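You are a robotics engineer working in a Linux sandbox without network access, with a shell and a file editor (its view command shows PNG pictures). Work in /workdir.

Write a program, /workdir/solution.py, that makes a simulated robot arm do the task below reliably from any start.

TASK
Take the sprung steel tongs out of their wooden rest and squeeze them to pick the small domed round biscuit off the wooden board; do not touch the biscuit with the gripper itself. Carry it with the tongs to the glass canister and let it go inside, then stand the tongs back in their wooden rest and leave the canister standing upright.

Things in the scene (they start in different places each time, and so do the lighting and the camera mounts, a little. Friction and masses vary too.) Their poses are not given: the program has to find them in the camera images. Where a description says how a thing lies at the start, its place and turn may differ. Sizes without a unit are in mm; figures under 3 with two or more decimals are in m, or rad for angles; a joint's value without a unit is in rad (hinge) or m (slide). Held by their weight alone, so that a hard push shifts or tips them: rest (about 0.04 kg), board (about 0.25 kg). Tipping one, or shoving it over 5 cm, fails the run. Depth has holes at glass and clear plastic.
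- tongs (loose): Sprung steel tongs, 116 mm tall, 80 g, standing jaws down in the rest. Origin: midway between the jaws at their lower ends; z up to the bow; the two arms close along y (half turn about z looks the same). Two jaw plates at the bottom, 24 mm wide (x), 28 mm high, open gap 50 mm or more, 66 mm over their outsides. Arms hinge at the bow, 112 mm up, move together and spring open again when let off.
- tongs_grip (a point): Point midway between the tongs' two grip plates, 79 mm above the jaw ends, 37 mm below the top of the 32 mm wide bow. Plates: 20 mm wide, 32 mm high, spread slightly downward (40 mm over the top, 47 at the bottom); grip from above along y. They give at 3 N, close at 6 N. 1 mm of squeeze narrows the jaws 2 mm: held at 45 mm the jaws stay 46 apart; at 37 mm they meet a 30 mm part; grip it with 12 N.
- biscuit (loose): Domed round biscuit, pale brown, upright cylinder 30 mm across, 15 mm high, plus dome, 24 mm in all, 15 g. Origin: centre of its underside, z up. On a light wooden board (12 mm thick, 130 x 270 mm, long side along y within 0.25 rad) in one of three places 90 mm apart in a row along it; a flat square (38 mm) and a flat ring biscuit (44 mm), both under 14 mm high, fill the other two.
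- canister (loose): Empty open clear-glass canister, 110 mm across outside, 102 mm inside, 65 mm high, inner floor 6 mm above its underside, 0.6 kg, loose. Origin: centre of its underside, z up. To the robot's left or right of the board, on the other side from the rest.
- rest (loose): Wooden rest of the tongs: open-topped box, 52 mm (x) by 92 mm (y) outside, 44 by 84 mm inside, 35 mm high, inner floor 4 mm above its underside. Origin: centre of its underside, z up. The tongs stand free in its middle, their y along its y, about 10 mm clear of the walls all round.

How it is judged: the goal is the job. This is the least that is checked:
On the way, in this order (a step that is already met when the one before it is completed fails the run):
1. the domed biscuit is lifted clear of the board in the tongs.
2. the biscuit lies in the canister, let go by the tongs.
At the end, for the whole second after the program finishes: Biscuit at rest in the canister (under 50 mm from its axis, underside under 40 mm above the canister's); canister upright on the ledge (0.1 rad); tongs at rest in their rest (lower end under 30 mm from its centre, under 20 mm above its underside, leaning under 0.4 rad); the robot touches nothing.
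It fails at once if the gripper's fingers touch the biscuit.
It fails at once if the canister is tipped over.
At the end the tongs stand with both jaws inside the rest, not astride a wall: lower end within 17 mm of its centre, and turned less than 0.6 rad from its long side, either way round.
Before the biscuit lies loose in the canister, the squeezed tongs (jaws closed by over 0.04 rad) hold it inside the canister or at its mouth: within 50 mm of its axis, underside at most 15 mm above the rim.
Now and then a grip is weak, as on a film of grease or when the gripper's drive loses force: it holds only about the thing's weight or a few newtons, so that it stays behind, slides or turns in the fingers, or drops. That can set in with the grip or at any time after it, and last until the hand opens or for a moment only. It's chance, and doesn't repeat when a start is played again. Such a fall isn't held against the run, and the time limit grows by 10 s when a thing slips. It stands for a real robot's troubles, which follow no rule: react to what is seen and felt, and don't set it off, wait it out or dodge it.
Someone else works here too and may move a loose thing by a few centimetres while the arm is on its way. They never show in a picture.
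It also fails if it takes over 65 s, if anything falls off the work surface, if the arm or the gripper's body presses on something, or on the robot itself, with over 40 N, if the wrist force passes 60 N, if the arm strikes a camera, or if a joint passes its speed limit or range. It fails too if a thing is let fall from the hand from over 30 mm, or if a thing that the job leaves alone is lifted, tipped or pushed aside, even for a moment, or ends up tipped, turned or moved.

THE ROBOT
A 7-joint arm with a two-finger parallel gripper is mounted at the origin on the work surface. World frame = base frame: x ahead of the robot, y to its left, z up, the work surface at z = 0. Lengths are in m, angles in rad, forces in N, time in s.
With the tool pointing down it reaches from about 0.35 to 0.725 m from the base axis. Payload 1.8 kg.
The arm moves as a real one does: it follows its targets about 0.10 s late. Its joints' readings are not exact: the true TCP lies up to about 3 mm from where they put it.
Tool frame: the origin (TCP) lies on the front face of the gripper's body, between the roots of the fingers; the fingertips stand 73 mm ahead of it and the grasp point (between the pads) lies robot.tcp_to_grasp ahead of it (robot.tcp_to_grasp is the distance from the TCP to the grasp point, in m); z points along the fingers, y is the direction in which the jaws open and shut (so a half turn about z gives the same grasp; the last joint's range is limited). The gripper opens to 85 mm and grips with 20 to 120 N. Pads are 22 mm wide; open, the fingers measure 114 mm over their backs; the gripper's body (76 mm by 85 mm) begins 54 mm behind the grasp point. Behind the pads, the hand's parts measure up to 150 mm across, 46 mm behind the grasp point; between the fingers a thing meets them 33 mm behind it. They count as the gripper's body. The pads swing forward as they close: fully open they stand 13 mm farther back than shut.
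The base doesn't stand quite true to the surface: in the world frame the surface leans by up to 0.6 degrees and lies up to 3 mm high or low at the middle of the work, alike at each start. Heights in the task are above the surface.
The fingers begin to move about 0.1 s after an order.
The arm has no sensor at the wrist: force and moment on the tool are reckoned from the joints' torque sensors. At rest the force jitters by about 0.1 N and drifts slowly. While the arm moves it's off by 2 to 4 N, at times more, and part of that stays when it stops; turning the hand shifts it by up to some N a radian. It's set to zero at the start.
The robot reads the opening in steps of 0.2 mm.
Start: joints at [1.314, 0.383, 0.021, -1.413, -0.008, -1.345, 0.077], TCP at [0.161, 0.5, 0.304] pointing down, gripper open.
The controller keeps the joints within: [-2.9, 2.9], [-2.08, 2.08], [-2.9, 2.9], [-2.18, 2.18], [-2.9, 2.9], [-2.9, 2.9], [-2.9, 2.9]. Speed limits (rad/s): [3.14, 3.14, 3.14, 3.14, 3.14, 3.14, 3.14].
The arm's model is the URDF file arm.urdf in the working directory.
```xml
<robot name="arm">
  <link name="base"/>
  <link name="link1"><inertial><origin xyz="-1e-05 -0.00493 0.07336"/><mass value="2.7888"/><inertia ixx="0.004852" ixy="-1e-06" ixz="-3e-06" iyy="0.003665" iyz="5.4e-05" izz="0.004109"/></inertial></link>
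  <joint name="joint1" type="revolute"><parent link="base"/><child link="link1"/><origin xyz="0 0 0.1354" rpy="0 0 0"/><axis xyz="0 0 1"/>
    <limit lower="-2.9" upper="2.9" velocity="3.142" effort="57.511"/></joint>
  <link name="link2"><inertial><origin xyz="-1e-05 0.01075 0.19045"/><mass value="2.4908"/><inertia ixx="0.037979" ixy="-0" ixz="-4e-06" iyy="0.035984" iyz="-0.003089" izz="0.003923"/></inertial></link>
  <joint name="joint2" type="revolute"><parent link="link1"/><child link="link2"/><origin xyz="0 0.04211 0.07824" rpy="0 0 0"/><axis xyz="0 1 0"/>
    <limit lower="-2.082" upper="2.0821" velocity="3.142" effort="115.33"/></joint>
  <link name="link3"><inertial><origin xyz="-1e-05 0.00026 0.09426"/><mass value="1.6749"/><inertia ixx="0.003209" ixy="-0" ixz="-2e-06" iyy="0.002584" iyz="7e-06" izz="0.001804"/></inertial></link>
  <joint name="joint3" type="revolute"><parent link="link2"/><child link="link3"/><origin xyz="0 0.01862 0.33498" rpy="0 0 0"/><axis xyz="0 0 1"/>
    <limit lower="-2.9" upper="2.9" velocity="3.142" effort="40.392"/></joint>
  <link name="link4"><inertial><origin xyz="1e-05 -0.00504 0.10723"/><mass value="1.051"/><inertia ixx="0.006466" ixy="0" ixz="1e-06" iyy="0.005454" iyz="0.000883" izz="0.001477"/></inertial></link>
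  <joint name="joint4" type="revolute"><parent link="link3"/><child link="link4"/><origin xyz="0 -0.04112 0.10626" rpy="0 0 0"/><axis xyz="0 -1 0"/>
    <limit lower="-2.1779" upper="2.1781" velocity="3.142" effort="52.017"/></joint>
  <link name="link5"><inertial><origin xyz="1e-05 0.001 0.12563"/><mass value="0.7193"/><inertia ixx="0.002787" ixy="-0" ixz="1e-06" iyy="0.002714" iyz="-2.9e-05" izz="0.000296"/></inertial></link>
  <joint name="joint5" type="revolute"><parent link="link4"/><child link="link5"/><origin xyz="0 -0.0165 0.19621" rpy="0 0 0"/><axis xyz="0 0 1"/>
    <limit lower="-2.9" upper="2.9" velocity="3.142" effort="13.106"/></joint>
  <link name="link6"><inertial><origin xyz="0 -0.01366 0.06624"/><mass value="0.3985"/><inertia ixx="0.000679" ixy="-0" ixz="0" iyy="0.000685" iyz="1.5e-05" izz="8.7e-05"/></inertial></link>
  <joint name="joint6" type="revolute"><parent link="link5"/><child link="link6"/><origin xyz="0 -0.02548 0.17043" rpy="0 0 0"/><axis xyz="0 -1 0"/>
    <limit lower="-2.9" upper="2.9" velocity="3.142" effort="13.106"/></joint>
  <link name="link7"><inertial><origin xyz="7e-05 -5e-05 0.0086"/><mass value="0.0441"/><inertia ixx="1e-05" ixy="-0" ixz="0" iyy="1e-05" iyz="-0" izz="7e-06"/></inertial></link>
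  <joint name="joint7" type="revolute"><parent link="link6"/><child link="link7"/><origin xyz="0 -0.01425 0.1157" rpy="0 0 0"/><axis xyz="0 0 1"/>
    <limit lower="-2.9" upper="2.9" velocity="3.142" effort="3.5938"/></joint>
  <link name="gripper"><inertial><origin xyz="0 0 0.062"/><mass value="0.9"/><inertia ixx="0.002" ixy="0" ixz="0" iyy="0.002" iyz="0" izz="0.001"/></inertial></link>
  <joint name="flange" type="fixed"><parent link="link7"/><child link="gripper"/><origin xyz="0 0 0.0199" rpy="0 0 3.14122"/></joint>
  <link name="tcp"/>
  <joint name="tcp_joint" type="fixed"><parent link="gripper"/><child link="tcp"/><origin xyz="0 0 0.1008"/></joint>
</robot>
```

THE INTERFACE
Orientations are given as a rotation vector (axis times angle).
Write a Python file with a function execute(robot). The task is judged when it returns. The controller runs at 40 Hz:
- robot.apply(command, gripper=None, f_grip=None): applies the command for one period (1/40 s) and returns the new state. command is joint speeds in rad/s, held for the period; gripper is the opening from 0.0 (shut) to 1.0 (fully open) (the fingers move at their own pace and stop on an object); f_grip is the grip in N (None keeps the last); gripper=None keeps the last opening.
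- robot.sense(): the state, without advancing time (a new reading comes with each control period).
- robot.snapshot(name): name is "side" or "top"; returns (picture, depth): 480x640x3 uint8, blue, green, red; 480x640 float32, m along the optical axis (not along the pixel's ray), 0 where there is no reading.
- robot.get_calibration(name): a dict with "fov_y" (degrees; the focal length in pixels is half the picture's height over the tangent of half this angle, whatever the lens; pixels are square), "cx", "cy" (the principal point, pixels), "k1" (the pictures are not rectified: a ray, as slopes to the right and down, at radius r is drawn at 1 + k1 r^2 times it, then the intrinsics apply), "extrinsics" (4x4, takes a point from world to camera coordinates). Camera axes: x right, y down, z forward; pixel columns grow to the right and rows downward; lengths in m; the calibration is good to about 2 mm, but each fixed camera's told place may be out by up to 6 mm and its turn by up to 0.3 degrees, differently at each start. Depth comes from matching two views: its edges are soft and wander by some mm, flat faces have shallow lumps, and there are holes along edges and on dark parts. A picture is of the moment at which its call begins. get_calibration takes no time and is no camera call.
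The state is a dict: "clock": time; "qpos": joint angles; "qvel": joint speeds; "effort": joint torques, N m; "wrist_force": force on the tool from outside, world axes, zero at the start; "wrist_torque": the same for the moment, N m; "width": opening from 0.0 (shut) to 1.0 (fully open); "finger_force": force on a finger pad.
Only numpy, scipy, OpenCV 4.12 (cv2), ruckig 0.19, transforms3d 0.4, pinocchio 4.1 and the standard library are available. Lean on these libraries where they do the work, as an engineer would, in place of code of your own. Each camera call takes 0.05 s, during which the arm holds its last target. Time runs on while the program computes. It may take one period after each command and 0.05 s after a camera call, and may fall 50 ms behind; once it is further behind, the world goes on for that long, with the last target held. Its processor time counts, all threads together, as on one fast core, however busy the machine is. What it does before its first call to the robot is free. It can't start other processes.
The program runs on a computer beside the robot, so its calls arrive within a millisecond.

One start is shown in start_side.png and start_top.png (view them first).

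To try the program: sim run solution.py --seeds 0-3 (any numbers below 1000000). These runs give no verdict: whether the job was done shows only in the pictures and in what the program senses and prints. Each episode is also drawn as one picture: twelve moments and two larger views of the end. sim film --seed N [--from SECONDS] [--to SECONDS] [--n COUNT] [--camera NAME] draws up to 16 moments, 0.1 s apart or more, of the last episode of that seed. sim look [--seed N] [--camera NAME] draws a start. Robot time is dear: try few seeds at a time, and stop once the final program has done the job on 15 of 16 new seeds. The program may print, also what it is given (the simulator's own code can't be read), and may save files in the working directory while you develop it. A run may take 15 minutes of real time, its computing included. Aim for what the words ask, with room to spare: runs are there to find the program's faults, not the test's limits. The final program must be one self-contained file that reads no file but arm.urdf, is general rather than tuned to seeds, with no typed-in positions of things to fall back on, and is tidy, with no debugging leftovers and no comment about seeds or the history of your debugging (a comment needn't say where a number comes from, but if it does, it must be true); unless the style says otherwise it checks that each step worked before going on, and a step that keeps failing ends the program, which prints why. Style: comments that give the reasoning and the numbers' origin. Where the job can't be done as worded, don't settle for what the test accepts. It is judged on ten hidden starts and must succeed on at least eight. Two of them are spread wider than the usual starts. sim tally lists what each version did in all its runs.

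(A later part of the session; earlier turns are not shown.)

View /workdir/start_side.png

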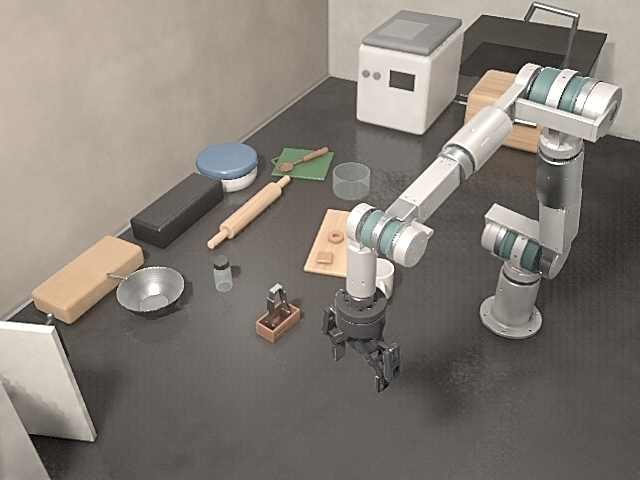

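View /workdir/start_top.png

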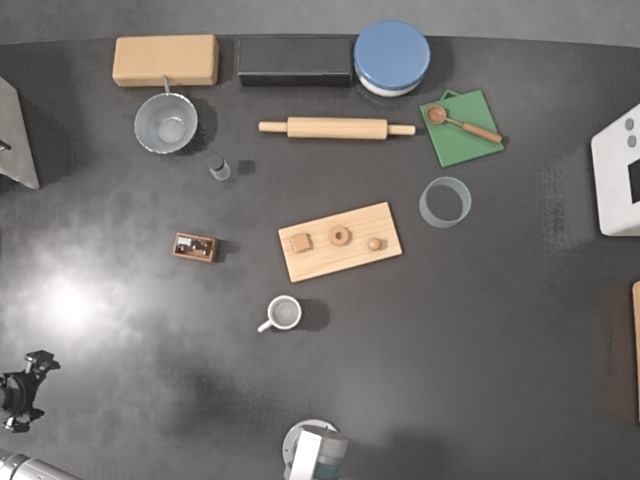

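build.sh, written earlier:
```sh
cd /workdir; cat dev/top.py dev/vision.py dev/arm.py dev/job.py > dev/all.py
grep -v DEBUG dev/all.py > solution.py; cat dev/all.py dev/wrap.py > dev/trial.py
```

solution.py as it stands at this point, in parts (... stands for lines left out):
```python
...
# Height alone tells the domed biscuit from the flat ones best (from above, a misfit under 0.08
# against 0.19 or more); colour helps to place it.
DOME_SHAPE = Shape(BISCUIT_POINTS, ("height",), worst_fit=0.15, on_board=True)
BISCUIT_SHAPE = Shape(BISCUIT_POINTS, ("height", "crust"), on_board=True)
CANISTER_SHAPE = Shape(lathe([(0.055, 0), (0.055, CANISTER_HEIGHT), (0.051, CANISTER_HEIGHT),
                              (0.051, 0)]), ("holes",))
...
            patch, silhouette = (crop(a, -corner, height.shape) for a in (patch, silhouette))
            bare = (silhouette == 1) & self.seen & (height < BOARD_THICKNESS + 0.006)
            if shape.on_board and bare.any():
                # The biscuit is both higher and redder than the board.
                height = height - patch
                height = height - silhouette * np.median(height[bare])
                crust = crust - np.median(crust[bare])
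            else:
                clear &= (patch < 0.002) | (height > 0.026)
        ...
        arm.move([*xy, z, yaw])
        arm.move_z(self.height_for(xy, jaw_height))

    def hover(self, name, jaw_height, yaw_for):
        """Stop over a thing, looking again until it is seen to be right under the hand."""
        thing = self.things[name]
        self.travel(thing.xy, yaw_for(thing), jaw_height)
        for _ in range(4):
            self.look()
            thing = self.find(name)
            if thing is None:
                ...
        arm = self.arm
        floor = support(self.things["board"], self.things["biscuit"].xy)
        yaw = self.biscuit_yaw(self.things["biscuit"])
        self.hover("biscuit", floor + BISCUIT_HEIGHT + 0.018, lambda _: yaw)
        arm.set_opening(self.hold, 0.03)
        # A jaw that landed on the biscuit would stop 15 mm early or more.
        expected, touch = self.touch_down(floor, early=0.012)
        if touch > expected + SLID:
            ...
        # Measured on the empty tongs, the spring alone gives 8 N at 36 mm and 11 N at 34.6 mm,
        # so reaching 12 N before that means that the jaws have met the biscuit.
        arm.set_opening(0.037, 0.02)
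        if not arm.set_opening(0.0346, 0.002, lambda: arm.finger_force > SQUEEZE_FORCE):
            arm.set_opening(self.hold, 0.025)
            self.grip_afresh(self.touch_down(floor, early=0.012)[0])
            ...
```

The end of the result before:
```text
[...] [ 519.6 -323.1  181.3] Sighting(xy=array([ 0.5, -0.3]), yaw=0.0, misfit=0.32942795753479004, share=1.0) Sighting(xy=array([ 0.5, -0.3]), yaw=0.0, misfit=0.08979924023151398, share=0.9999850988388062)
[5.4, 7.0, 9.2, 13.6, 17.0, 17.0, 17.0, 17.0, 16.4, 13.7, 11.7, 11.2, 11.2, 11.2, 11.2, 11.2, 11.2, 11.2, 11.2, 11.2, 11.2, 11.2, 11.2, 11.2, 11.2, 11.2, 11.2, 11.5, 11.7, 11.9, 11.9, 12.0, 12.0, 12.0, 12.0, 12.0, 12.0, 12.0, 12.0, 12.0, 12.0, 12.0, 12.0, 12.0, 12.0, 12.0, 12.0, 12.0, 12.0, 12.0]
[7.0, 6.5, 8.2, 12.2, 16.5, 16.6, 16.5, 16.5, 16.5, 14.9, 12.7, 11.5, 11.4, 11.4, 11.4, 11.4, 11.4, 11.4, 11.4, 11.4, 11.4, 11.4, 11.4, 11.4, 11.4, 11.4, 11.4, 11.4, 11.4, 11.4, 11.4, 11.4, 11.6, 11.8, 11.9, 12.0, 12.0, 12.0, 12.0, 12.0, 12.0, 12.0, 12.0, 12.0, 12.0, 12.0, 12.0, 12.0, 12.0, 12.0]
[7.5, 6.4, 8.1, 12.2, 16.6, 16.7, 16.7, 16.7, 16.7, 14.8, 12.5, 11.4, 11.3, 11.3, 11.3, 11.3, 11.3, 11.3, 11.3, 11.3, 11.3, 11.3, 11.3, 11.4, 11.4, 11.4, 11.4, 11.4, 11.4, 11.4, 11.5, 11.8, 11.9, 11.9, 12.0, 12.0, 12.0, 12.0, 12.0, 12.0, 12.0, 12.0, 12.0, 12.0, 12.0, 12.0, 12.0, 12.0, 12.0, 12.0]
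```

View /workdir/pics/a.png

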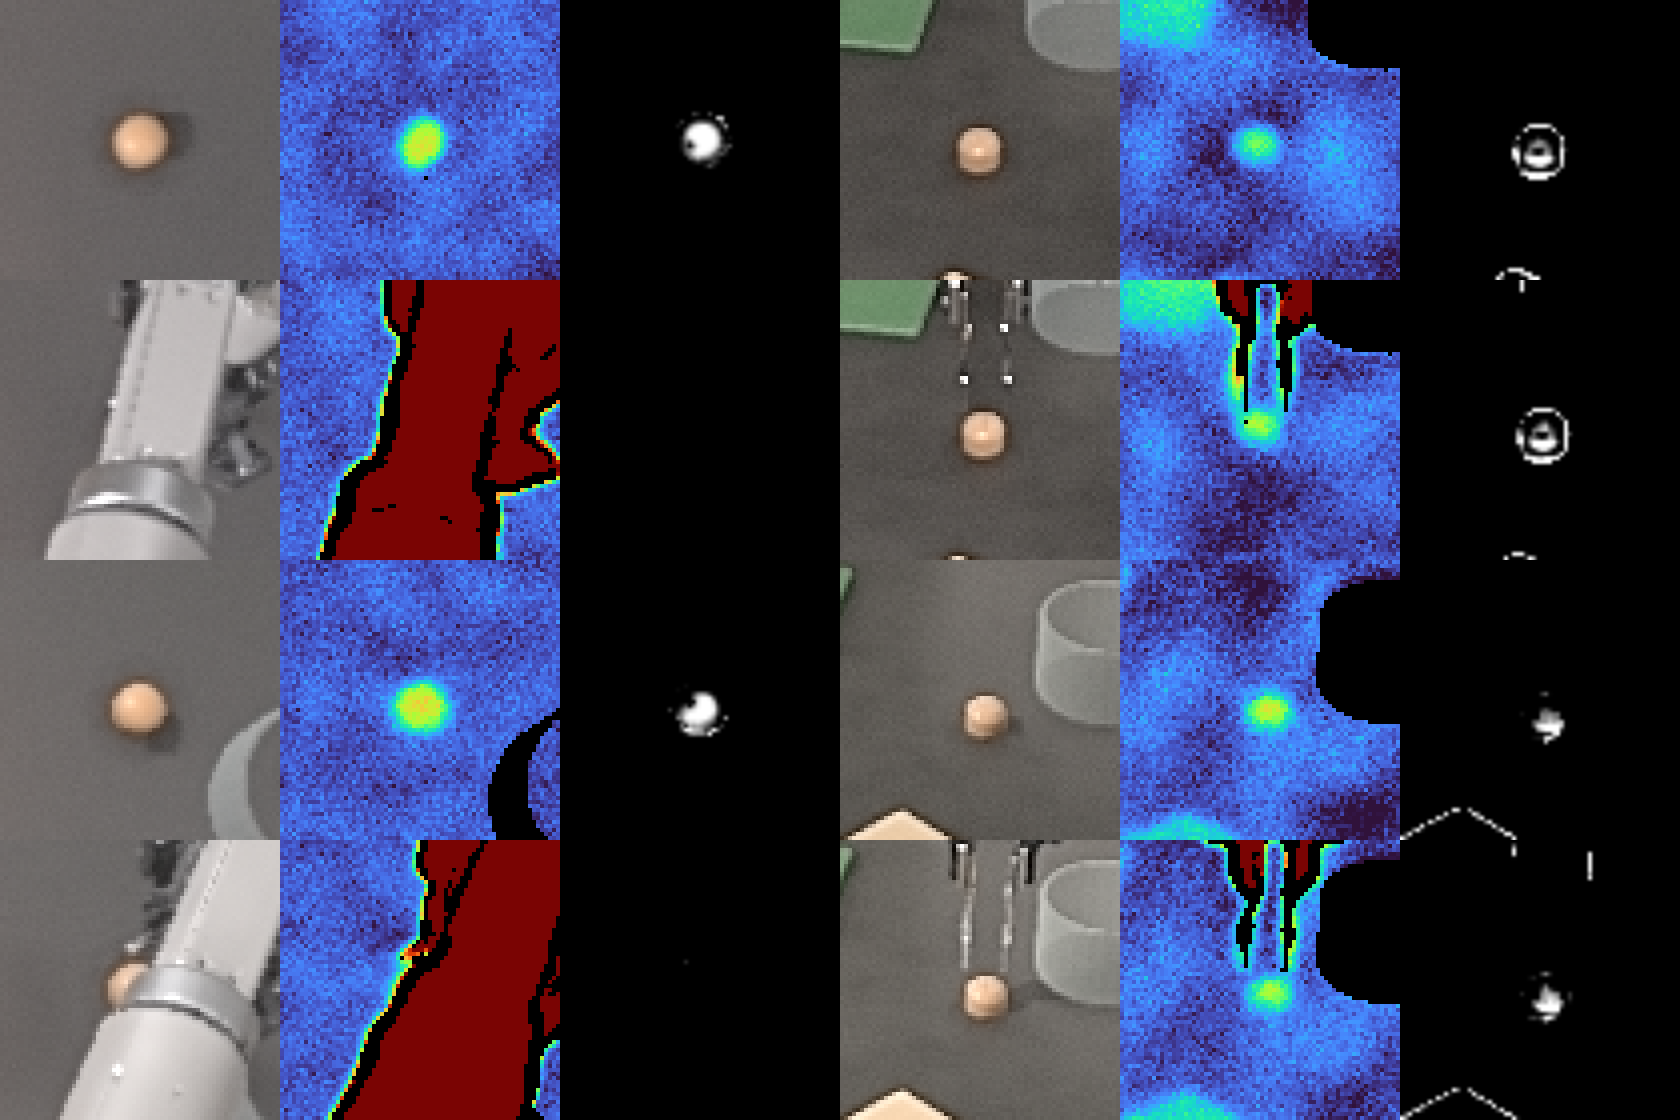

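```bash
cd /workdir; python - <<'E'
def sub(s,a,b):
    assert a in s,a
    return s.replace(a,b)
s=open('dev/vision.py').read()
s=sub(s,"                # The biscuit is both higher and redder than the board.\n","                # The biscuit is both higher and redder than the board. Beside it, with no\n                # light bounced off the wood, it looks less red.\n")
s=sub(s,"crust = crust - np.median(crust[bare])","crust = crust - np.median(crust[bare]) * (0.6 + 0.4 * grow(silhouette > 0, 2))")
s=sub(s,'("height", "crust"), on_board','("height", "crust"), worst_fit=0.5, on_board')
open('dev/vision.py','w').write(s)
s=open('dev/job.py').read()
s=sub(s,'''    def hover(self, name, jaw_height, yaw_for):
        """Stop over a thing, looking again until it is seen to be right under the hand."""''','''    def hover(self, name, jaw_height, yaw_for, opening=None):
        """Stop over a thing, take the given opening, and look until the thing is right below."""''')
s=sub(s,"        for _ in range(4):\n","        if opening:\n            self.arm.set_opening(opening, 0.03)\n        for _ in range(4):\n")
s=sub(s,"lambda _: yaw)\n        arm.set_opening(self.hold, 0.03)\n","lambda _: yaw, self.hold)\n")
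s=sub(s,"0.0346, 0.002,","0.0346, 0.0015,")
open('dev/job.py','w').write(s)
E
sh dev/build.sh; cp dev/trial.py dev/inject.py; echo "PLAN={'1151644':(11.8,1.7,42)}" >> dev/inject.py
sim run dev/inject.py --seeds 17 | grep -v "rest \[\|canister \["; cat solution.py | head -420; awk 'length>105' solution.py
```

```bash
cd /workdir; tail -n +421 solution.py
```

```text
seed 17: ran (50.49 s, 4.37 s of it while the program computed)
  peaks (forces smoothed over 0.04 s; joint_speed as a share of its limit): {'wrist_N': 7.51, 'joint_speed': 0.42}
  printed:
           bow 76 [1.4 2. ] 0.111
      7.5 s  tongs gripped at 45.5 mm
           biscuit [None, '[424.6  11.9] y0.00 m0.07 s1.00'] lvl [3.2, 3.0]
           touch -1.5
     16.4 s  biscuit lifted, squeezed to 36.1 mm with 12 N
     17.7 s  setback: the biscuit has left the tongs
           biscuit [None, '[ 567.5 -213.8] y0.00 m0.27 s1.00'] lvl [1.4, 1.7]
           touch -0.1
     31.4 s  biscuit lifted, squeezed to 36.1 mm with 12 N
           touch 3.0
     37.8 s  biscuit let go in the canister
           touch 0.1
     44.8 s  tongs stood in their rest
           bow 72 [2.  3.2] 0.111
     48.1 s  done: the biscuit is in the canister and the tongs stand in their rest
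    log 1151644
seed 17 drawn, picture: /workdir/pics/film_50_17.png
1 run
"""Move the domed biscuit from the board into the glass canister with the tongs.

Each thing is found by drawing its known shape into the depth and colour images and sliding
it to the best fit. Just before every approach both cameras look again, which catches things
that were moved meanwhile, and are lined up with the hand they see in the same pictures.
Heights are finished by touch. The fingers' force and opening tell what the hand holds.
"""
from collections import deque
from dataclasses import dataclass

import cv2
import numpy as np
import pinocchio as pin
import ruckig
from scipy.spatial import cKDTree

cv2.setNumThreads(1)

# From the task's description; lengths in m, forces in N, times in s.
BOARD_THICKNESS = 0.012
REST_FLOOR, REST_HEIGHT = 0.004, 0.035
CANISTER_FLOOR, CANISTER_HEIGHT = 0.006, 0.065
BISCUIT_HEIGHT = 0.024
TONGS_HEIGHT = 0.116
FULL_OPENING = 0.085
SQUEEZE_FORCE = 12.0           # what the tongs ask for with a part in their jaws
LEAST_GRIP = 20.0              # the lowest force the gripper's drive can be set to
PERIOD = 1 / 40
TIME_LIMIT = 65.0
REACH = (0.30, 0.76)           # where things are looked for: the arm's reach and a little more

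# The bow is 37 mm above the grip plates' middle (79 mm), but there is only 33 mm of room
# behind the grasp point, so the plates are taken 7 mm high.
GRIP_HEIGHT = 0.079 + 0.007
# Heights of the hand are given as those of the jaw ends, with or without the tongs. At this
# one the fingertips, 19 mm below the grasp point, are 20 mm above the bow of standing tongs.
OVER_BOW = TONGS_HEIGHT + 0.019 + 0.020 - GRIP_HEIGHT
# The open tongs' grip plates spread downward, a wedge that 3 N barely holds. Squeezed just past
# parallel (36 mm) they no longer wedge out, and press with 10 N: so the empty tongs are carried.
CARRY_OPENING = 0.035
CLEARANCE = 0.022              # of the jaw ends over whatever they pass
SAME_PLACE = 0.012             # two sightings of an unmoved thing agree to 10 mm, mostly to 4
SLID = 0.007                   # landings come within 4 mm of the expected height; more is a slide
ATTEMPTS = 5                   # more would not fit in the time

# The hand as measured in the cameras' images; the back face is counted from the TCP.
BODY_RADIUS, BODY_BACK, TUBE_RADIUS = 0.0375, 0.099, 0.020
TUBE_OUTLINE = 0.0217          # the tube's radius in the colour pictures, which are sharper
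DEPTH_BLUR = 1.3               # px, softness of the depth's edges


class Failure(Exception):
    """The job can't go on."""


class Setback(Exception):
    """A step didn't work, and is worth trying again."""


# ------------------------------------------------------------------ shapes
# A shape is a cloud of surface points in the thing's own frame, dense enough
# to leave no gaps at half a pixel (a pixel covers 2 to 3 mm at the surface).

SPACING = 0.0007


def span(a, b):
    return np.linspace(a, b, int(np.linalg.norm(np.subtract(b, a)) / SPACING) + 2)


def sheet(path, sweep):
    """The surface made by sweeping a polyline along a vector."""
    line = np.vstack([span(a, b) for a, b in zip(path, path[1:])])
    return (line[:, None] + span((0, 0, 0), sweep)).reshape(-1, 3)


def lathe(profile):
    """The surface made by turning a polyline of (radius, height) about z."""
    r, z = np.vstack([span(a, b) for a, b in zip(profile, profile[1:])]).T
    turn = span(0, 2 * np.pi * r.max())[:, None] / r.max()
    return np.stack(np.broadcast_arrays(r * np.cos(turn), r * np.sin(turn), z), -1).reshape(-1, 3)


def slab(x, y, low, high):
    """Top and sides of a block, given the ranges of x and y."""
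    outline = [(x[0], y[0], low), (x[1], y[0], low), (x[1], y[1], low), (x[0], y[1], low)]
    return np.vstack([sheet(outline + outline[:1], (0, 0, high - low)),
                      sheet([(x[0], y[0], high), (x[1], y[0], high)], (0, y[1] - y[0], 0))])


@dataclass
class Shape:
    points: np.ndarray
    cues: tuple                # the images it is matched in, see View._evidence
    yaw_step: float = 0.0      # spacing of the turns tried; 0 for a round thing
    worst_fit: float = 0.4     # misfit (0 perfect, 1 bare surface) still believed
    on_board: bool = False     # whether it may stand on the board
    blind: np.ndarray = None   # points of something that may stand in it and hide part of it

    def __post_init__(self):
        # Lowest first, so that in drawing the higher, nearer points overwrite.
        self.points = self.points[np.argsort(self.points[:, 2])].astype(np.float32)
        self.top = float(self.points[-1, 2])


# Half the tongs' outer width against height: jaw ends, jaw tops, grip plates, bow.
TONGS_ARM = [(0.033, 0), (0.028, 0.028), (0.0235, 0.063), (0.020, 0.095), (0.016, TONGS_HEIGHT)]
TONGS_POINTS = sheet([(-0.011, y, z) for y, z in TONGS_ARM]
                     + [(-0.011, -y, z) for y, z in TONGS_ARM[::-1]], (0.022, 0, 0))

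BOARD_SHAPE = Shape(slab((-0.065, 0.065), (-0.135, 0.135), 0, BOARD_THICKNESS),
                    ("height", "pale wood"), yaw_step=0.12)
REST_SHAPE = Shape(np.vstack(
    [slab((-0.022, 0.022), (-0.042, 0.042), 0, REST_FLOOR)]
    + [slab((s * 0.022, s * 0.026), (-0.046, 0.046), 0, REST_HEIGHT) for s in (-1, 1)]
    + [slab((-0.026, 0.026), (s * 0.042, s * 0.046), 0, REST_HEIGHT) for s in (-1, 1)]),
    ("height", "wood"), yaw_step=0.12, blind=TONGS_POINTS + (0, 0, REST_FLOOR))
BISCUIT_POINTS = lathe([(0.015, 0)] + [(0.015 * np.cos(a), 0.015 + 0.009 * np.sin(a))
                                       for a in np.linspace(0, np.pi / 2, 7)])
# Height alone tells the domed biscuit from the flat ones best (from above, a misfit under 0.08
# against 0.19 or more); colour helps to place it.
DOME_SHAPE = Shape(BISCUIT_POINTS, ("height",), worst_fit=0.15, on_board=True)
BISCUIT_SHAPE = Shape(BISCUIT_POINTS, ("height", "crust"), worst_fit=0.5, on_board=True)
CANISTER_SHAPE = Shape(lathe([(0.055, 0), (0.055, CANISTER_HEIGHT), (0.051, CANISTER_HEIGHT),
                              (0.051, 0)]), ("holes",))
SHAPES = {"board": BOARD_SHAPE, "rest": REST_SHAPE,
          "biscuit": BISCUIT_SHAPE, "canister": CANISTER_SHAPE}


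def turn_z(yaw):
    return pin.rpy.rpyToMatrix(0, 0, float(yaw))


# ------------------------------------------------------------------ vision

@dataclass
class Sighting:
    xy: np.ndarray
    yaw: float = 0.0
    misfit: float = 0.0
    share: float = 1.0         # how much of the thing was in view


class Camera:
    """A fixed camera, with the work surface as it sees it."""

    def __init__(self, name, calibration):
        self.name = name
        self.focal = 240 / np.tan(np.radians(calibration["fov_y"]) / 2)
        self.centre = np.array([calibration["cx"], calibration["cy"]])
        self.k1 = calibration["k1"]
        extrinsics = np.asarray(calibration["extrinsics"])
        self.rotation = extrinsics[:3, :3]
        self.origin = -self.rotation.T @ extrinsics[:3, 3]
        # Undo the lens's distortion by fixed-point iteration, to get each pixel's ray.
        drawn = (np.stack(np.meshgrid(np.arange(640), np.arange(480)), -1) - self.centre) / self.focal
        drawn_r2, scale = (drawn ** 2).sum(-1), 1.0
        for _ in range(8):
            scale = 1 + self.k1 * drawn_r2 / scale ** 2
        self.rays = (np.dstack([drawn / scale[..., None], np.ones((480, 640))])
                     @ self.rotation).astype(np.float32)
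        self.plane = None

    def fit_surface(self, points):
        """Fit the plane of the surface, shedding the things that stand on it."""
        radius = np.hypot(points[:, 0], points[:, 1])
        points = points[(radius > REACH[0]) & (radius < REACH[1]) & (points[:, 0] > 0.2)
                        & (np.abs(points[:, 2]) < 0.025)][::3]
        terms = np.c_[points[:, :2], np.ones(len(points))]
        error = points[:, 2] - np.median(points[:, 2])
        for limit in (0.008, 0.006, 0.005, 0.004, 0.004):
            keep = np.abs(error) < limit
            self.plane = np.linalg.lstsq(terms[keep], points[keep, 2], rcond=None)[0]
            error = points[:, 2] - terms @ self.plane

    def level(self, xy):
        return xy @ self.plane[:2] + self.plane[2]

    def project(self, points):
        local = (points - self.origin.astype(np.float32)) @ self.rotation.T.astype(np.float32)
        u, v = local[..., 0] / local[..., 2], local[..., 1] / local[..., 2]
        scale = self.focal * (1 + self.k1 * (u * u + v * v))
        return np.stack([u * scale + self.centre[0], v * scale + self.centre[1]], -1)


class View:
    """Depth frames of one camera, averaged: their noise and edge wander are new in each frame."""

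    def __init__(self, camera, frames):
        self.camera = camera
        depths = np.array([depth for _, depth in frames])
        count = (depths > 0).sum(0)
        self.seen = count > len(frames) / 2
        depth = (depths.sum(0) / np.maximum(count, 1)).astype(np.float32)
        self.points = camera.rays * depth[..., None] + camera.origin.astype(np.float32)
        if camera.plane is None:
            camera.fit_surface(self.points[self.seen])
        self.height = np.where(self.seen, self.points[..., 2] - camera.level(self.points[..., :2]),
                               0).astype(np.float32)
        self.offset = np.zeros(3)
        # Wood is redder than the surface around it. A ratio of colours does not depend on
        # how bright the light is, and taking off the surface's own removes the light's tint.
        self.picture = frames[-1][0].astype(np.float32)
        self.warmth = np.log((self.picture[..., 2] + 6) / (self.picture[..., 0] + 6))
        self.warmth -= np.median(self.warmth[self.seen & (np.abs(self.height) < 0.004)])

    def register(self, tcp):
        """Find the shift that puts the hand seen where the joints say it is. True if found.

        The told camera poses can be a centimetre out at the work, more than the jaws have
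        to spare. The hand's body and the wrist tube are round about the tool axis, so their
        walls give the shift across it and the body's back face gives the shift along it."""
        hand = self.points[self.seen] - tcp.translation
        hand = hand[np.abs(hand[:, 2] - 0.12) < 0.12]
        hand = hand[np.abs(hand[:, :2]).max(1) < 0.12]
        axes = tcp.rotation * [1, -1, -1]          # z runs back from the TCP, up the wrist
        hand = hand @ axes
        facing = ((self.camera.origin - tcp.translation) @ axes)[:2]
        facing /= np.linalg.norm(facing)
        shift = np.zeros(3)
        for gate in (0.016, 0.012, 0.008, 0.006, 0.004, 0.004, 0.003, 0.003):
            p = hand + shift
            r, z = np.hypot(p[:, 0], p[:, 1]), p[:, 2]
            outward = p[:, :2] / r[:, None]
            front = outward @ facing > 0.5         # nearer the outline, depth is smeared
            tube, body = (z > 0.13) & (z < 0.17), (z > 0.06) & (z < 0.088)
            wall_error = np.where(tube, TUBE_RADIUS, BODY_RADIUS) - r
            wall = front & (tube | body) & (np.abs(wall_error) < gate)
            back = front & (r > 0.023) & (r < 0.031) & (np.abs(z - BODY_BACK) < gate + 0.004)
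            if wall.sum() < 60 or back.sum() < 10:
                return False
            shift[:2] += np.linalg.lstsq(outward[wall], wall_error[wall], rcond=None)[0]
            shift[2] += np.median(BODY_BACK - z[back])
        self.offset = axes @ shift
        self._line_up_tube(tcp, axes @ [-facing[1], facing[0], 0])
        return True

    def _line_up_tube(self, tcp, across):
        """Refine the shift across the line of sight: depth puts the wrist tube to about 2 mm,
        its two edges in the colour picture to about half a millimetre."""
        shifts = np.arange(-0.006, 0.0061, 0.00025)
        axis = tcp.translation - self.offset - np.outer(np.arange(0.125, 0.15, 0.002), tcp.rotation[:, 2])

        def colour(distance):
            pixels = np.float32(self.camera.project(axis[:, None] + np.outer(shifts + distance, across)))
            return cv2.remap(self.picture, pixels, None, cv2.INTER_CUBIC, borderMode=cv2.BORDER_REPLICATE)

        left, right = (np.abs(colour(edge - 0.001) - colour(edge + 0.001)).mean((0, 2))
                       for edge in (-TUBE_OUTLINE, TUBE_OUTLINE))
        best = np.argmax(left * right)
        if min(left[best], right[best]) > 6 and 0 < best < len(shifts) - 1:
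            self.offset -= shifts[best] * across

    def level(self, xy):
        """Height of the work surface in the arm's frame."""
        return self.camera.level(xy - self.offset[:2]) + self.offset[2]

    def cloud(self):
        """All points seen, as x, y in the arm's frame and height above the surface."""
        return np.c_[self.points[self.seen][:, :2] + self.offset[:2], self.height[self.seen]]

    def warm_area(self, xy, radius, height):
        """How many pixels of a level disc have the colour of wood or biscuit."""
        turns = np.linspace(0, 2 * np.pi, 24)
        rim = self._pixels(radius * np.c_[np.cos(turns), np.sin(turns), 0 * turns], xy, 0, height)
        disc = cv2.fillConvexPoly(np.zeros(self.seen.shape, np.uint8), np.int32(rim.round()), 1)
        return np.count_nonzero(self.warmth[disc > 0] > 0.2)

    def _pixels(self, points, xy, yaw, base):
        """Where points of a thing fall in the picture."""
        xy = xy - self.offset[:2]
        place = np.float32([*xy, self.camera.level(xy) + base])
        return self.camera.project(points @ turn_z(yaw).T.astype(np.float32) + place)

    def _draw(self, shape, xy, yaw, base):
        """The shape as the camera would see it: heights, silhouette, and their corner pixel."""
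        pixels = self._pixels(shape.points, xy, yaw, base)
        corner = np.floor([pixels[:, 0].min(), pixels[:, 1].min()]).astype(int) - 6
        columns, rows = (2 * (pixels - corner) + 1).astype(np.int32).T
        fine = np.zeros((rows.max() // 2 * 2 + 14, columns.max() // 2 * 2 + 14), np.float32)
        fine[rows, columns] = shape.points[:, 2] + 1e-6
        heights, silhouette = (cv2.resize(a, None, fx=0.5, fy=0.5, interpolation=cv2.INTER_AREA)
                               for a in (fine, np.float32(fine > 0)))
        return cv2.GaussianBlur(heights, (0, 0), DEPTH_BLUR), silhouette, corner

    def _evidence(self, shape, board):
        """For each of the shape's cues, the image to match it in and the pixels that count."""
        # Whatever is well above the shape's top only hides it: the arm, the tongs.
        clear = grow(self.height > shape.top + 0.02, 1) == 0
        height, crust = self.height, self.warmth
        if board is not None:
            patch, silhouette, corner = self._draw(BOARD_SHAPE, board.xy, board.yaw, 0)
            patch, silhouette = (crop(a, -corner, height.shape) for a in (patch, silhouette))
            bare = (silhouette == 1) & self.seen & (height < BOARD_THICKNESS + 0.006)
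            if shape.on_board and bare.any():
                # The biscuit is both higher and redder than the board. Beside it, with no
                # light bounced off the wood, it looks less red.
                height = height - patch
                height = height - silhouette * np.median(height[bare])
                crust = crust - np.median(crust[bare]) * (0.6 + 0.4 * grow(silhouette > 0, 2))
            else:
                clear &= (patch < 0.002) | (height > 0.026)
        solid = np.float32(self.seen & clear)
        # Each colour ramp spans about half way from the background's warmth to the thing's.
        cues = {"height": (height, solid),
                "wood": (np.clip((self.warmth - 0.15) / 0.15, 0, 1), solid),
                "pale wood": (np.clip((self.warmth - 0.07) / 0.08, 0, 1), solid),
                "crust": (np.clip((crust - 0.04) / 0.08, 0, 1), solid),
                "holes": (np.float32(~self.seen), np.float32(clear))}
        return {cue: cues[cue] for cue in shape.cues}

    def _slide(self, shape, evidence, xy, yaw, base, reach):
        """Slide the drawn shape over the image, up to reach, to its least squared error."""
        heights, silhouette, corner = self._draw(shape, xy, yaw, base)
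        mask = grow(silhouette > 0, 3)
        if shape.blind is not None:
            columns, rows = np.round(self._pixels(shape.blind, xy, yaw, base) - corner).astype(int).T
            blind = np.zeros_like(mask)
            blind[rows.clip(0, len(mask) - 1), columns.clip(0, mask.shape[1] - 1)] = 1
            mask *= 1 - grow(blind, 1)
        ends = self._pixels(np.array([[0, 0, 0], [0.01, 0, 0], [0, 0.01, 0]]), xy, 0, base + shape.top / 2)
        pixels_per_metre = (ends[1:] - ends[0]).T / 0.01
        room = int(reach * np.abs(pixels_per_metre).max()) + 2

        def total(a, b):
            return cv2.matchTemplate(a, b, cv2.TM_CCORR)

        misfit = 0
        for cue, images in evidence.items():
            image, weight = (crop(a, corner - room, np.add(mask.shape, 2 * room)) for a in images)
            patch = mask * (heights if cue == "height" else cv2.GaussianBlur(silhouette, (0, 0), 0.7))
            energy = total(weight, patch ** 2)
            error = total(weight * image ** 2, mask) - 2 * total(weight * image, patch) + energy
            share = energy / (patch ** 2).sum()
            # A place where less than 40 % of the shape would be in view proves nothing.
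            misfit = misfit + np.where(share > 0.4, error / np.maximum(energy, 1e-9), 9) / len(evidence)
        column, row = np.add(cv2.minMaxLoc(misfit[1:-1, 1:-1])[2], 1)
        step = (np.array([column, row]) - room
                + [vertex(misfit[row, column - 1:column + 2]), vertex(misfit[row - 1:row + 2, column])])
        return Sighting(xy + np.linalg.solve(pixels_per_metre, step), yaw,
                        float(misfit[row, column]), float(share[row, column]))

    def locate(self, shape, guesses, reach, board=None):
        """The best sighting of a shape within reach of any of the guesses, or None.

        Given the board, it isn't mistaken for the shape, and a shape may stand on it."""
        evidence = self._evidence(shape, board)

        def slide(xy, yaw, distance):
            base = support(board, xy) if shape.on_board else 0
            return self._slide(shape, evidence, xy, yaw, base, distance)

        best = min((slide(guess.xy, guess.yaw, reach) for guess in guesses), key=lambda s: s.misfit)
        # Draw it again where it was found, for the right perspective, then turn it downhill.
        best = slide(best.xy, best.yaw, 0.008)
        for _ in range(8 if shape.yaw_step else 0):
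            trio = [slide(best.xy, best.yaw + k * shape.yaw_step, 0.008) for k in (-1, 0, 1)]
            misfits = [s.misfit for s in trio]
            best = trio[np.argmin(misfits)]
            if best is trio[1]:
                best = slide(best.xy, best.yaw + vertex(misfits) * shape.yaw_step, 0.004)
                break
        return best if best.misfit < shape.worst_fit else None


def grow(mask, pixels):
    return cv2.dilate(np.float32(mask), np.ones((2 * pixels + 1,) * 2, np.uint8))


def crop(image, corner, size):
    """The window of an image with the given corner (column, row) and size, zero outside it."""
    return cv2.warpAffine(image, np.float32([[1, 0, -corner[0]], [0, 1, -corner[1]]]),
                          (int(size[1]), int(size[0])), flags=cv2.INTER_NEAREST)


def vertex(three):
    """Where the parabola through three evenly spaced values is least, from the middle one."""
    a, b, c = three
    return float(np.clip(0.5 * (a - c) / max(a - 2 * b + c, 1e-9), -0.5, 0.5))


def support(board, xy):
    """Height of what a thing at xy stands on: the board or the surface."""
    if board is None:
        return 0.0
    local = (xy - board.xy) @ turn_z(board.yaw)[:2, :2]
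    return BOARD_THICKNESS if np.all(np.abs(local) < (0.065, 0.135)) else 0.0


# ------------------------------------------------------------------ arm

def polar(xy):
    return np.array([np.hypot(xy[0], xy[1]), np.arctan2(xy[1], xy[0])])


class Arm:
    """Smooth moves of the grasp point, with the hand pointing down.

    A pose is (x, y, z, yaw); at zero yaw the fingers close along y."""

    POINT_DOWN = np.diag([1.0, -1.0, -1.0])

    def __init__(self, robot, model):
        self.robot = robot
        self.model, self.data = model, model.createData()
        self.frame = model.getFrameId("tcp")
        self.state = robot.sense()
        self.target = np.array(self.state["qpos"])
        self.trim = np.zeros(7)    # correction still to be fed to the joints
        self.change = np.zeros(7)  # the target's last step
        self.opening = FULL_OPENING
        self.watch = None          # called after every period; raises to stop the motion
        tcp = self.tcp()
        closing = -tcp.rotation[:, 1]
        self.pose = np.r_[self.grasp_point(), np.arctan2(-closing[0], closing[1])]

    def tcp(self, q=None):
        pin.framesForwardKinematics(self.model, self.data, self.state["qpos"] if q is None else q)
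        return self.data.oMf[self.frame].copy()

        axis = tcp.translation - self.offset - np.outer(np.arange(0.125, 0.15, 0.002), tcp.rotation[:, 2])
            return cv2.remap(self.picture, pixels, None, cv2.INTER_CUBIC, borderMode=cv2.BORDER_REPLICATE)
        ends = self._pixels(np.array([[0, 0, 0], [0.01, 0, 0], [0, 0.01, 0]]), xy, 0, base + shape.top / 2)
```

```text
    def grasp_point(self, q=None):
        return self.tcp(q).act(np.array([0, 0, self.robot.tcp_to_grasp]))

    @property
    def width(self):
        return self.state["width"] * FULL_OPENING

    @property
    def finger_force(self):
        return self.state["finger_force"]

    def solve(self, pose, q):
        """Joint angles for a pose, near q. The spare joint is spent on keeping the elbow up."""
        rotation = turn_z(pose[3]) @ self.POINT_DOWN
        position = pose[:3] - rotation[:, 2] * self.robot.tcp_to_grasp
        for _ in range(3):
            tcp = self.tcp(q)
            error = np.r_[position - tcp.translation, pin.log3(rotation @ tcp.rotation.T)]
            jacobian = pin.computeFrameJacobian(self.model, self.data, q, self.frame,
                                                pin.LOCAL_WORLD_ALIGNED)
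            inverse = jacobian.T @ np.linalg.inv(jacobian @ jacobian.T + 1e-4 * np.eye(6))
            upright = np.array([0, 0, -0.1 * q[2], 0, 0, 0, 0])
            q = q + inverse @ (error - jacobian @ upright) + upright
            q = q.clip(self.model.lowerPositionLimit + 0.03, self.model.upperPositionLimit - 0.03)
        return q

    def step(self, q=None):
        """One control period towards q, well inside the joints' speed limits."""
        change = np.zeros(7) if q is None else q - self.target
        change /= max(1, np.abs(change).max() / (2.2 * PERIOD))
        self.change, correction = change, 0.4 * self.trim
        self.target, self.trim = self.target + change, self.trim - correction
        self.state = self.robot.apply((change + correction) / PERIOD,
                                      self.opening / FULL_OPENING, LEAST_GRIP)
        if self.watch:
            self.watch()

    def wait(self, seconds, stop=None):
        """Hold still. True if stop() ended the wait early."""
        for _ in range(round(seconds / PERIOD)):
            self.step()
            if stop and stop():
                return True
        return False

    def brake(self):
        """Ease out of a move that was broken off."""
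        for _ in range(8):
            self.step(self.target + 0.65 * self.change)
        self.pose[:3] = self.grasp_point(self.target)

    def settle(self):
        """Come to rest in free air, and take out what the joints have strayed from their targets."""
        self.wait(0.25)
        stray = self.target - self.state["qpos"]
        if np.abs(stray).max() > 0.003:
            self.trim = stray
            self.wait(0.35)

    def move(self, pose, speed=0.45, stop=None):
        """Go to a pose, on an arc about the base so that the path stays within reach.

        True if stop() ended the move early."""
        # Axes: radius, bearing, z, yaw. The last joint takes both turns at once, 2.15 rad/s at most.
        order = ruckig.InputParameter(4)
        order.current_position, order.target_position = ([*polar(p), *p[2:]] for p in (self.pose, pose))
        order.max_velocity = [speed, 2 * speed, speed, 1.25]
        order.max_acceleration, order.max_jerk = [1, 2, 1, 4], [7, 14, 7, 28]
        order.synchronization = ruckig.Synchronization.Phase
        path = ruckig.Trajectory(4)
        ruckig.Ruckig(4).calculate(order, path)
        for time in np.arange(PERIOD, path.duration + PERIOD, PERIOD):
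            radius, bearing, *others = path.at_time(min(time, path.duration))[0]
            self.pose = np.array([radius * np.cos(bearing), radius * np.sin(bearing), *others])
            self.step(self.solve(self.pose, self.target))
            if stop and stop():
                return True
        return False

    def move_z(self, z, speed=0.25, stop=None):
        return self.move(np.r_[self.pose[:2], z, self.pose[3:]], speed, stop)

    def lower(self, z, slow_from):
        """Go down to z, slowly below slow_from. Returns the height of a touch, or None.

        The force reading wanders by about 1 N in a slow move and by up to 4 N in a faster one."""
        for goal, speed, limit in ((slow_from, 0.06, 5.0), (z, 0.018, 2.5)):
            if goal >= self.pose[2]:
                continue
            recent = deque([self.state["wrist_force"][2]], maxlen=20)

            def pressed():
                recent.append(self.state["wrist_force"][2])
                return recent[-1] - np.median(recent) > limit

            if self.move_z(goal, speed, pressed) or self.wait(0.075, pressed):
                touch = self.grasp_point()[2]
                self.move_z(touch)     # the target had run ahead: take the pressure off
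                return touch
        return None

    def set_opening(self, opening, speed, stop=None):
        """Ramp the fingers' opening and wait out their delay. True if stop() ended it early."""
        steps = int(abs(opening - self.opening) / speed / PERIOD) + 1
        for value in np.r_[np.linspace(self.opening, opening, steps + 1)[1:], [opening] * 6]:
            self.opening = value
            self.step()
            if stop and stop():
                return True
        return False


# ------------------------------------------------------------------ the job

def half_turn(angle):
    """The same direction within +-90 degrees: hand, tongs, rest and board are all symmetric."""
    return (angle + np.pi / 2) % np.pi - np.pi / 2


def everywhere(yaws=(0.0,)):
    """Guesses 0.12 m apart over all that the arm can reach in front of it."""
    grid = [np.array([x, y]) for x in np.arange(0.24, 0.75, 0.12) for y in np.arange(-0.48, 0.5, 0.12)]
    return [Sighting(xy, yaw) for xy in grid if REACH[0] < np.hypot(*xy) < REACH[1] for yaw in yaws]


class Job:
    def __init__(self, robot, model):
        self.robot = robot
        self.arm = Arm(robot, model)
        self.lookout = self.arm.pose.copy()    # at the start the arm hides nothing from above
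        self.cameras = [Camera(name, robot.get_calibration(name)) for name in ("top", "side")]
        self.views = []
        self.things = {}           # latest sighting of each thing, by name
        self.obstacles = None      # x, y, height of all that stands on the surface
        self.hold = None           # opening that holds the tongs open; None without the tongs
        self.let_go_at = None      # the hand's pose when it last parted from the tongs
        self.loaded = False        # the biscuit is in the tongs
        self.delivered = False     # the biscuit is in the canister
        self.squeeze = SQUEEZE_FORCE
        self.weak_periods = 0      # for how long the squeeze has been short of that

    def say(self, text):
        print(f"{self.arm.state['clock']:5.1f} s  {text}")

    # ---- seeing

    def look(self):
        self.arm.settle()
        views = [View(camera, [self.robot.snapshot(camera.name) for _ in range(3)])
                 for camera in self.cameras]
        for i, view in enumerate(views):
            if not view.register(self.arm.tcp()) and self.views:
                view.offset = self.views[i].offset
        self.views = views
        self.arm.step()

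    def level(self, xy):
        return np.mean([view.level(xy) for view in self.views])

    def survey(self):
        """Find everything afresh, from above."""
        self.look()
        top = self.views[0]
        for name, yaws in (("board", [0]), ("rest", [-0.4, 0, 0.4]), ("canister", [0])):
            seen = top.locate(SHAPES[name], everywhere(yaws), 0.07, self.things.get("board"))
            if seen is None and name not in self.things:
                raise Setback(f"the {name} is nowhere to be seen")
            self.things[name] = seen or self.things[name]
        cloud = top.cloud()
        cloud = cloud[np.linalg.norm(cloud[:, :2] - self.arm.pose[:2], axis=1) > 0.1]
        self.obstacles = cloud[(cloud[:, 2] > 0.007) & (cloud[:, 2] < 0.17)]
        self.delivered = self.biscuit_in_canister()
        if not (self.delivered or self.loaded):
            seen = top.locate(DOME_SHAPE, everywhere(), 0.07, self.things["board"])
            if seen is None and "biscuit" not in self.things:
                raise Setback("the biscuit is nowhere to be seen")
            # Tongs that stand over it hide it from above; then it is still where it was.
            self.things["biscuit"] = seen or self.things["biscuit"]

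    def biscuit_in_canister(self):
        """By colour, which unlike depth passes through glass. The biscuit covers about 130 px."""
        return self.views[0].warm_area(self.things["canister"].xy, 0.045, CANISTER_FLOOR + 0.012) > 40

    def find(self, name):
        """Find a thing again in the latest pictures, near where it was. None if it isn't there."""
        board = None if name == "board" else self.find("board") or self.things["board"]
        before = self.things[name]
        # From the side the three biscuits look much alike, so this one is only confirmed in
        # its place; if it has left that, it takes a new survey.
        reach = 0.012 if name == "biscuit" else 0.07
        found = [view.locate(SHAPES[name], [before], reach, board) for view in self.views]
        found = sorted((s for s in found if s), key=lambda s: s.misfit / s.share ** 2)
        if not found:
            return None
        found = [s for s in found if np.linalg.norm(s.xy - found[0].xy) < SAME_PLACE]
        weights = [s.share ** 4 for s in found]        # a part-hidden thing fits poorly
        xy = np.average([s.xy for s in found], 0, weights)
        yaw = np.average([s.yaw for s in found], 0, weights)
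        if np.linalg.norm(xy - before.xy) < SAME_PLACE and abs(yaw - before.yaw) < 0.15:
            # It hasn't moved, so the earlier, unhindered view from above still counts.
            xy, yaw = 0.6 * xy + 0.4 * before.xy, 0.3 * yaw + 0.7 * before.yaw
        elif name == "biscuit":
            return None
        self.things[name] = Sighting(xy, yaw)
        return self.things[name]

    def find_tongs(self):
        """The standing tongs and the height of what they stand on, from the survey.

        The bow is the highest thing about, and shows as some 70 points from above."""
        rest, canister = self.things["rest"], self.things["canister"]
        near = rest.xy if self.let_go_at is None else self.let_go_at[:2]
        high = self.obstacles[self.obstacles[:, 2] > TONGS_HEIGHT - 0.018]
        bow = high[np.linalg.norm(high[:, :2] - near, axis=1) < 0.1]
        if len(bow) < 20:
            raise Failure("the tongs have fallen over, and can't be taken by their grip plates")
        xy = np.median(bow[:, :2], 0)
        in_rest = np.abs((xy - rest.xy) @ turn_z(rest.yaw)[:2, :2])
        if self.let_go_at is None:
            return rest, REST_FLOOR
        tongs = Sighting(xy, self.let_go_at[3])
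        # The jaws have 10 mm of play in the rest, and the bow is seen to within 5 mm.
        if np.all(in_rest < 0.015) and np.median(bow[:, 2]) < TONGS_HEIGHT + 0.012:
            return tongs, REST_FLOOR
        if np.all(in_rest < (0.036, 0.07)):
            raise Failure("the tongs lean on the wall of their rest, and can't be gripped upright")
        if np.linalg.norm(xy - canister.xy) < 0.05:
            return tongs, CANISTER_FLOOR
        return tongs, support(self.things["board"], xy)

    # ---- getting about

    def height_for(self, xy, jaw_height):
        """The grasp point's z that puts the jaw ends at a height above the surface."""
        return self.level(xy) + GRIP_HEIGHT + jaw_height

    def travel(self, xy, yaw, jaw_height):
        """Bring the jaw ends to a height over xy, clearing what stands along the way."""
        arm = self.arm
        radius, bearing = np.linspace(polar(arm.pose), polar(xy), 40).T
        path = cKDTree(np.c_[radius * np.cos(bearing), radius * np.sin(bearing)])
        in_the_way = path.query(self.obstacles[:, :2])[0] < 0.06
        # The fingertips of an empty hand are 67 mm higher than the jaw ends would be.
        spare = 0.06 if self.hold is None else 0
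        tops = [jaw_height - CLEARANCE, *(self.obstacles[in_the_way, 2] - spare)]
        # Glass leaves no points, and either of these may have been moved some centimetres.
        for name, top, room in (("canister", CANISTER_HEIGHT, 0.14), ("rest", REST_HEIGHT, 0.13)):
            if path.query(self.things[name].xy)[0] < room:
                tops.append(top)
        z = self.height_for(xy, max(tops) + CLEARANCE)
        if z > arm.pose[2] + 0.002:
            arm.move_z(z)
        arm.move([*xy, z, yaw])
        arm.move_z(self.height_for(xy, jaw_height))

    def hover(self, name, jaw_height, yaw_for, opening=None):
        """Stop over a thing, take the given opening, and look until the thing is right below."""
        thing = self.things[name]
        self.travel(thing.xy, yaw_for(thing), jaw_height)
        if opening:
            self.arm.set_opening(opening, 0.03)
        for _ in range(4):
            self.look()
            thing = self.find(name)
            if thing is None:
                raise Setback(f"the {name} is not where it was")
            error = np.linalg.norm(thing.xy - self.arm.pose[:2])
            self.arm.move([*thing.xy, self.height_for(thing.xy, jaw_height), yaw_for(thing)])
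            if error < SAME_PLACE:
                return thing
            self.say(f"the {name} is {error * 1000:.0f} mm from where it was")
        raise Setback(f"the {name} does not stay put")

    def touch_down(self, floor, early):
        """Lower the jaws on to a floor. Returns the z at which they were expected to land and
        the z at which they did; landing up to `early` too soon means the tongs have slid."""
        expected = self.height_for(self.arm.pose[:2], floor)
        touch = self.arm.lower(expected - 0.010, expected + 0.009)
        if touch is None or touch > expected + early:
            raise Setback("the jaws did not land where they should")
        return expected, touch

    # ---- feeling

    def part_from_tongs(self):
        self.arm.watch, self.hold, self.loaded = None, None, False
        self.let_go_at = np.r_[self.arm.grasp_point(), self.arm.pose[3]]

    def watch_tongs(self):
        """The tongs' spring presses on the fingers with 3 N for as long as they are held."""
        if self.arm.finger_force < 1.0:
            self.part_from_tongs()
            raise Setback("the tongs have left the hand")

    def watch_biscuit(self):
        """Keep up the squeeze; losing the biscuit takes 4 N or more off it at once.

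        The drive's least force is more than the tongs ask for, so the squeeze is set through
        the opening. A tenth of a mm makes about 1 N; the gain is low for the fingers' delay."""
        self.watch_tongs()
        arm = self.arm
        arm.opening += 4e-6 * (arm.finger_force - self.squeeze)
        self.weak_periods = self.weak_periods + 1 if arm.finger_force < self.squeeze - 2.5 else 0
        if self.weak_periods > 12:
            arm.watch, self.loaded = self.watch_tongs, False
            raise Setback("the biscuit has left the tongs")

    # ---- the steps

    def grip_tongs(self):
        """Close on the grip plates until they give, and 2 mm more: the jaws stay 45 mm apart."""
        arm = self.arm
        arm.set_opening(0.052, 0.1)
        if not arm.set_opening(0.038, 0.015, lambda: arm.finger_force > 2.5):
            raise Setback("the fingers found no tongs")
        self.say(f"tongs gripped at {arm.width * 1000:.1f} mm")
        hold = arm.width - 0.0015
        arm.set_opening(hold, 0.02)
        self.hold, arm.watch = hold, self.watch_tongs

    def let_go(self):
        """Open slowly while the tongs spring open, so that they stay standing."""
        if self.hold is not None:
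            self.part_from_tongs()
        self.arm.set_opening(max(self.arm.opening, 0.050), 0.025)
        self.arm.set_opening(FULL_OPENING, 0.15)

    def grip_afresh(self, z):
        """With the jaws standing on something, let go and grip again at the proper height."""
        self.let_go()
        self.arm.move_z(z, 0.06)
        self.grip_tongs()

    def take_tongs(self, tongs, floor):
        arm = self.arm
        if self.let_go_at is None:
            # Untouched, they stand in the middle of the rest, which is the easier to see.
            tongs = self.hover("rest", floor + OVER_BOW, lambda rest: half_turn(rest.yaw))
        else:
            self.travel(tongs.xy, tongs.yaw, floor + OVER_BOW)
            arm.settle()
        z = self.height_for(tongs.xy, floor)
        if arm.lower(z, z) is not None:
            raise Setback("the hand met something on its way down to the tongs")
        self.grip_tongs()
        local = np.abs((self.obstacles[:, :2] - tongs.xy) @ turn_z(tongs.yaw)[:2, :2])
        self.obstacles = self.obstacles[np.any(local > (0.028, 0.048), axis=1)]
        # Squeezing swings the jaws down and in: first lift them off the floor or, if they may
        # stand astride the biscuit, above that.
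        arm.move_z(z + (0.008 if floor == REST_FLOOR else BISCUIT_HEIGHT + 0.012), 0.12)
        arm.set_opening(CARRY_OPENING, 0.03)

    def biscuit_yaw(self, biscuit):
        """A turn of the tongs that keeps the jaws 12 mm off other things and, as far as that
        allows, lets the side camera see between them."""
        sight = biscuit.xy - self.cameras[1].origin[:2]
        preferred = np.arctan2(sight[1], sight[0])
        others = self.obstacles[self.obstacles[:, 2] > support(self.things["board"], biscuit.xy) + 0.008]
        turns = np.linspace(0, 2 * np.pi, 60)
        wall = self.things["canister"].xy + 0.055 * np.c_[np.cos(turns), np.sin(turns)]
        others = np.vstack([others[:, :2], wall]) - biscuit.xy
        others = others[np.linalg.norm(others, axis=1) > 0.026]

        def merit(turn):
            outside = np.abs(others @ turn_z(preferred + turn)[:2, :2]) - (0.012, 0.033)
            return min(np.linalg.norm(outside.clip(0), axis=1).min(), 0.012) - 0.002 * abs(turn)

        return half_turn(preferred + max(np.linspace(-1.5, 1.5, 21), key=merit))

    def pick_biscuit(self):
        arm = self.arm
        floor = support(self.things["board"], self.things["biscuit"].xy)
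        yaw = self.biscuit_yaw(self.things["biscuit"])
        self.hover("biscuit", floor + BISCUIT_HEIGHT + 0.018, lambda _: yaw, self.hold)
        # A jaw that landed on the biscuit would stop 15 mm early or more.
        expected, touch = self.touch_down(floor, early=0.012)
        if touch > expected + SLID:
            self.grip_afresh(expected)
        # The jaw ends swing about 3 mm downward as they close.
        arm.move_z(arm.pose[2] + 0.005)
        # Measured on the empty tongs, the spring alone gives 8 N at 36 mm and 11 N at 34.6 mm,
        # so reaching 12 N before that means that the jaws have met the biscuit.
        arm.set_opening(0.037, 0.02)
        if not arm.set_opening(0.0346, 0.0015, lambda: arm.finger_force > SQUEEZE_FORCE):
            arm.set_opening(self.hold, 0.025)
            self.grip_afresh(self.touch_down(floor, early=0.012)[0])
            raise Setback("the jaws got no hold on the biscuit")
        # A biscuit on its side is met later, when the spring takes nearly all of the 12 N.
        self.squeeze = SQUEEZE_FORCE if arm.width > 0.0358 else SQUEEZE_FORCE + 3
        self.loaded, self.weak_periods, arm.watch = True, 0, self.watch_biscuit
        arm.wait(0.2)
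        arm.move_z(arm.pose[2] + 0.035, 0.12)
        self.say(f"biscuit lifted, squeezed to {arm.width * 1000:.1f} mm with {arm.finger_force:.0f} N")

    def deliver(self):
        arm = self.arm
        self.hover("canister", CANISTER_HEIGHT + 0.014, lambda _: arm.pose[3])
        # The plates can slide 27 mm and still be held; on the rim the jaws would stop 59 mm early.
        expected, touch = self.touch_down(CANISTER_FLOOR, early=0.035)
        # The jaws stay on the floor while they open, so nothing can fall.
        arm.watch, self.loaded = None, False
        arm.set_opening(self.hold, 0.025)
        if touch > expected + SLID or arm.finger_force < 1.0:
            self.grip_afresh(expected)
        arm.watch = self.watch_tongs
        arm.move_z(expected + BISCUIT_HEIGHT + 0.016, 0.12)
        arm.set_opening(CARRY_OPENING, 0.03)
        self.say("biscuit let go in the canister")

    def put_back(self):
        self.hover("rest", REST_HEIGHT + CLEARANCE, lambda rest: half_turn(rest.yaw))
        self.find("canister")
        if not self.biscuit_in_canister():
            raise Setback("the biscuit is not to be seen in the canister")
        # A jaw that landed on the rest's rim would stop 31 mm early.
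        self.touch_down(REST_FLOOR, early=0.024)
        self.let_go()
        self.say("tongs stood in their rest")

    def rise(self):
        """Stop, and go straight up until the hand is clear of tongs standing under it."""
        arm = self.arm
        arm.brake()
        if self.hold is None and arm.opening < FULL_OPENING:
            self.let_go()
        arm.move_z(max(arm.pose[2], self.height_for(arm.pose[:2], BOARD_THICKNESS + OVER_BOW)))
        if self.hold is not None and not self.loaded:
            arm.set_opening(CARRY_OPENING, 0.03)

    def attempt(self):
        """See how things stand and do what is left to do. True if nothing was left."""
        if self.obstacles is not None:
            self.rise()
            self.travel(self.lookout[:2], 0, BOARD_THICKNESS + OVER_BOW)
        self.survey()
        if self.hold is None:
            tongs, floor = self.find_tongs()
            if self.delivered and floor == REST_FLOOR:
                return True
            self.take_tongs(tongs, floor)
        if not self.delivered:
            if not self.loaded:
                self.pick_biscuit()
            self.deliver()
        self.put_back()
        return False

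    def run(self):
        # One round more than attempts: the last one only looks at the result.
        for _ in range(ATTEMPTS + 1):
            try:
                if self.attempt():
                    self.say("done: the biscuit is in the canister and the tongs stand in their rest")
                    return
                reason = "the result did not look right"
                # Going to the lookout and surveying takes up to 7 s.
                if self.arm.state["clock"] > TIME_LIMIT - 9:
                    self.rise()
                    self.say("done, but with no time left for a last look at the tongs")
                    return
            except Setback as setback:
                reason = setback
                self.say(f"setback: {reason}")
        raise Failure(f"it keeps failing; the last time, {reason}")


def execute(robot):
    model = pin.buildModelFromUrdf("arm.urdf")
    try:
        Job(robot, model).run()
    except Failure as reason:
        print(f"Stopped: {reason}")
```

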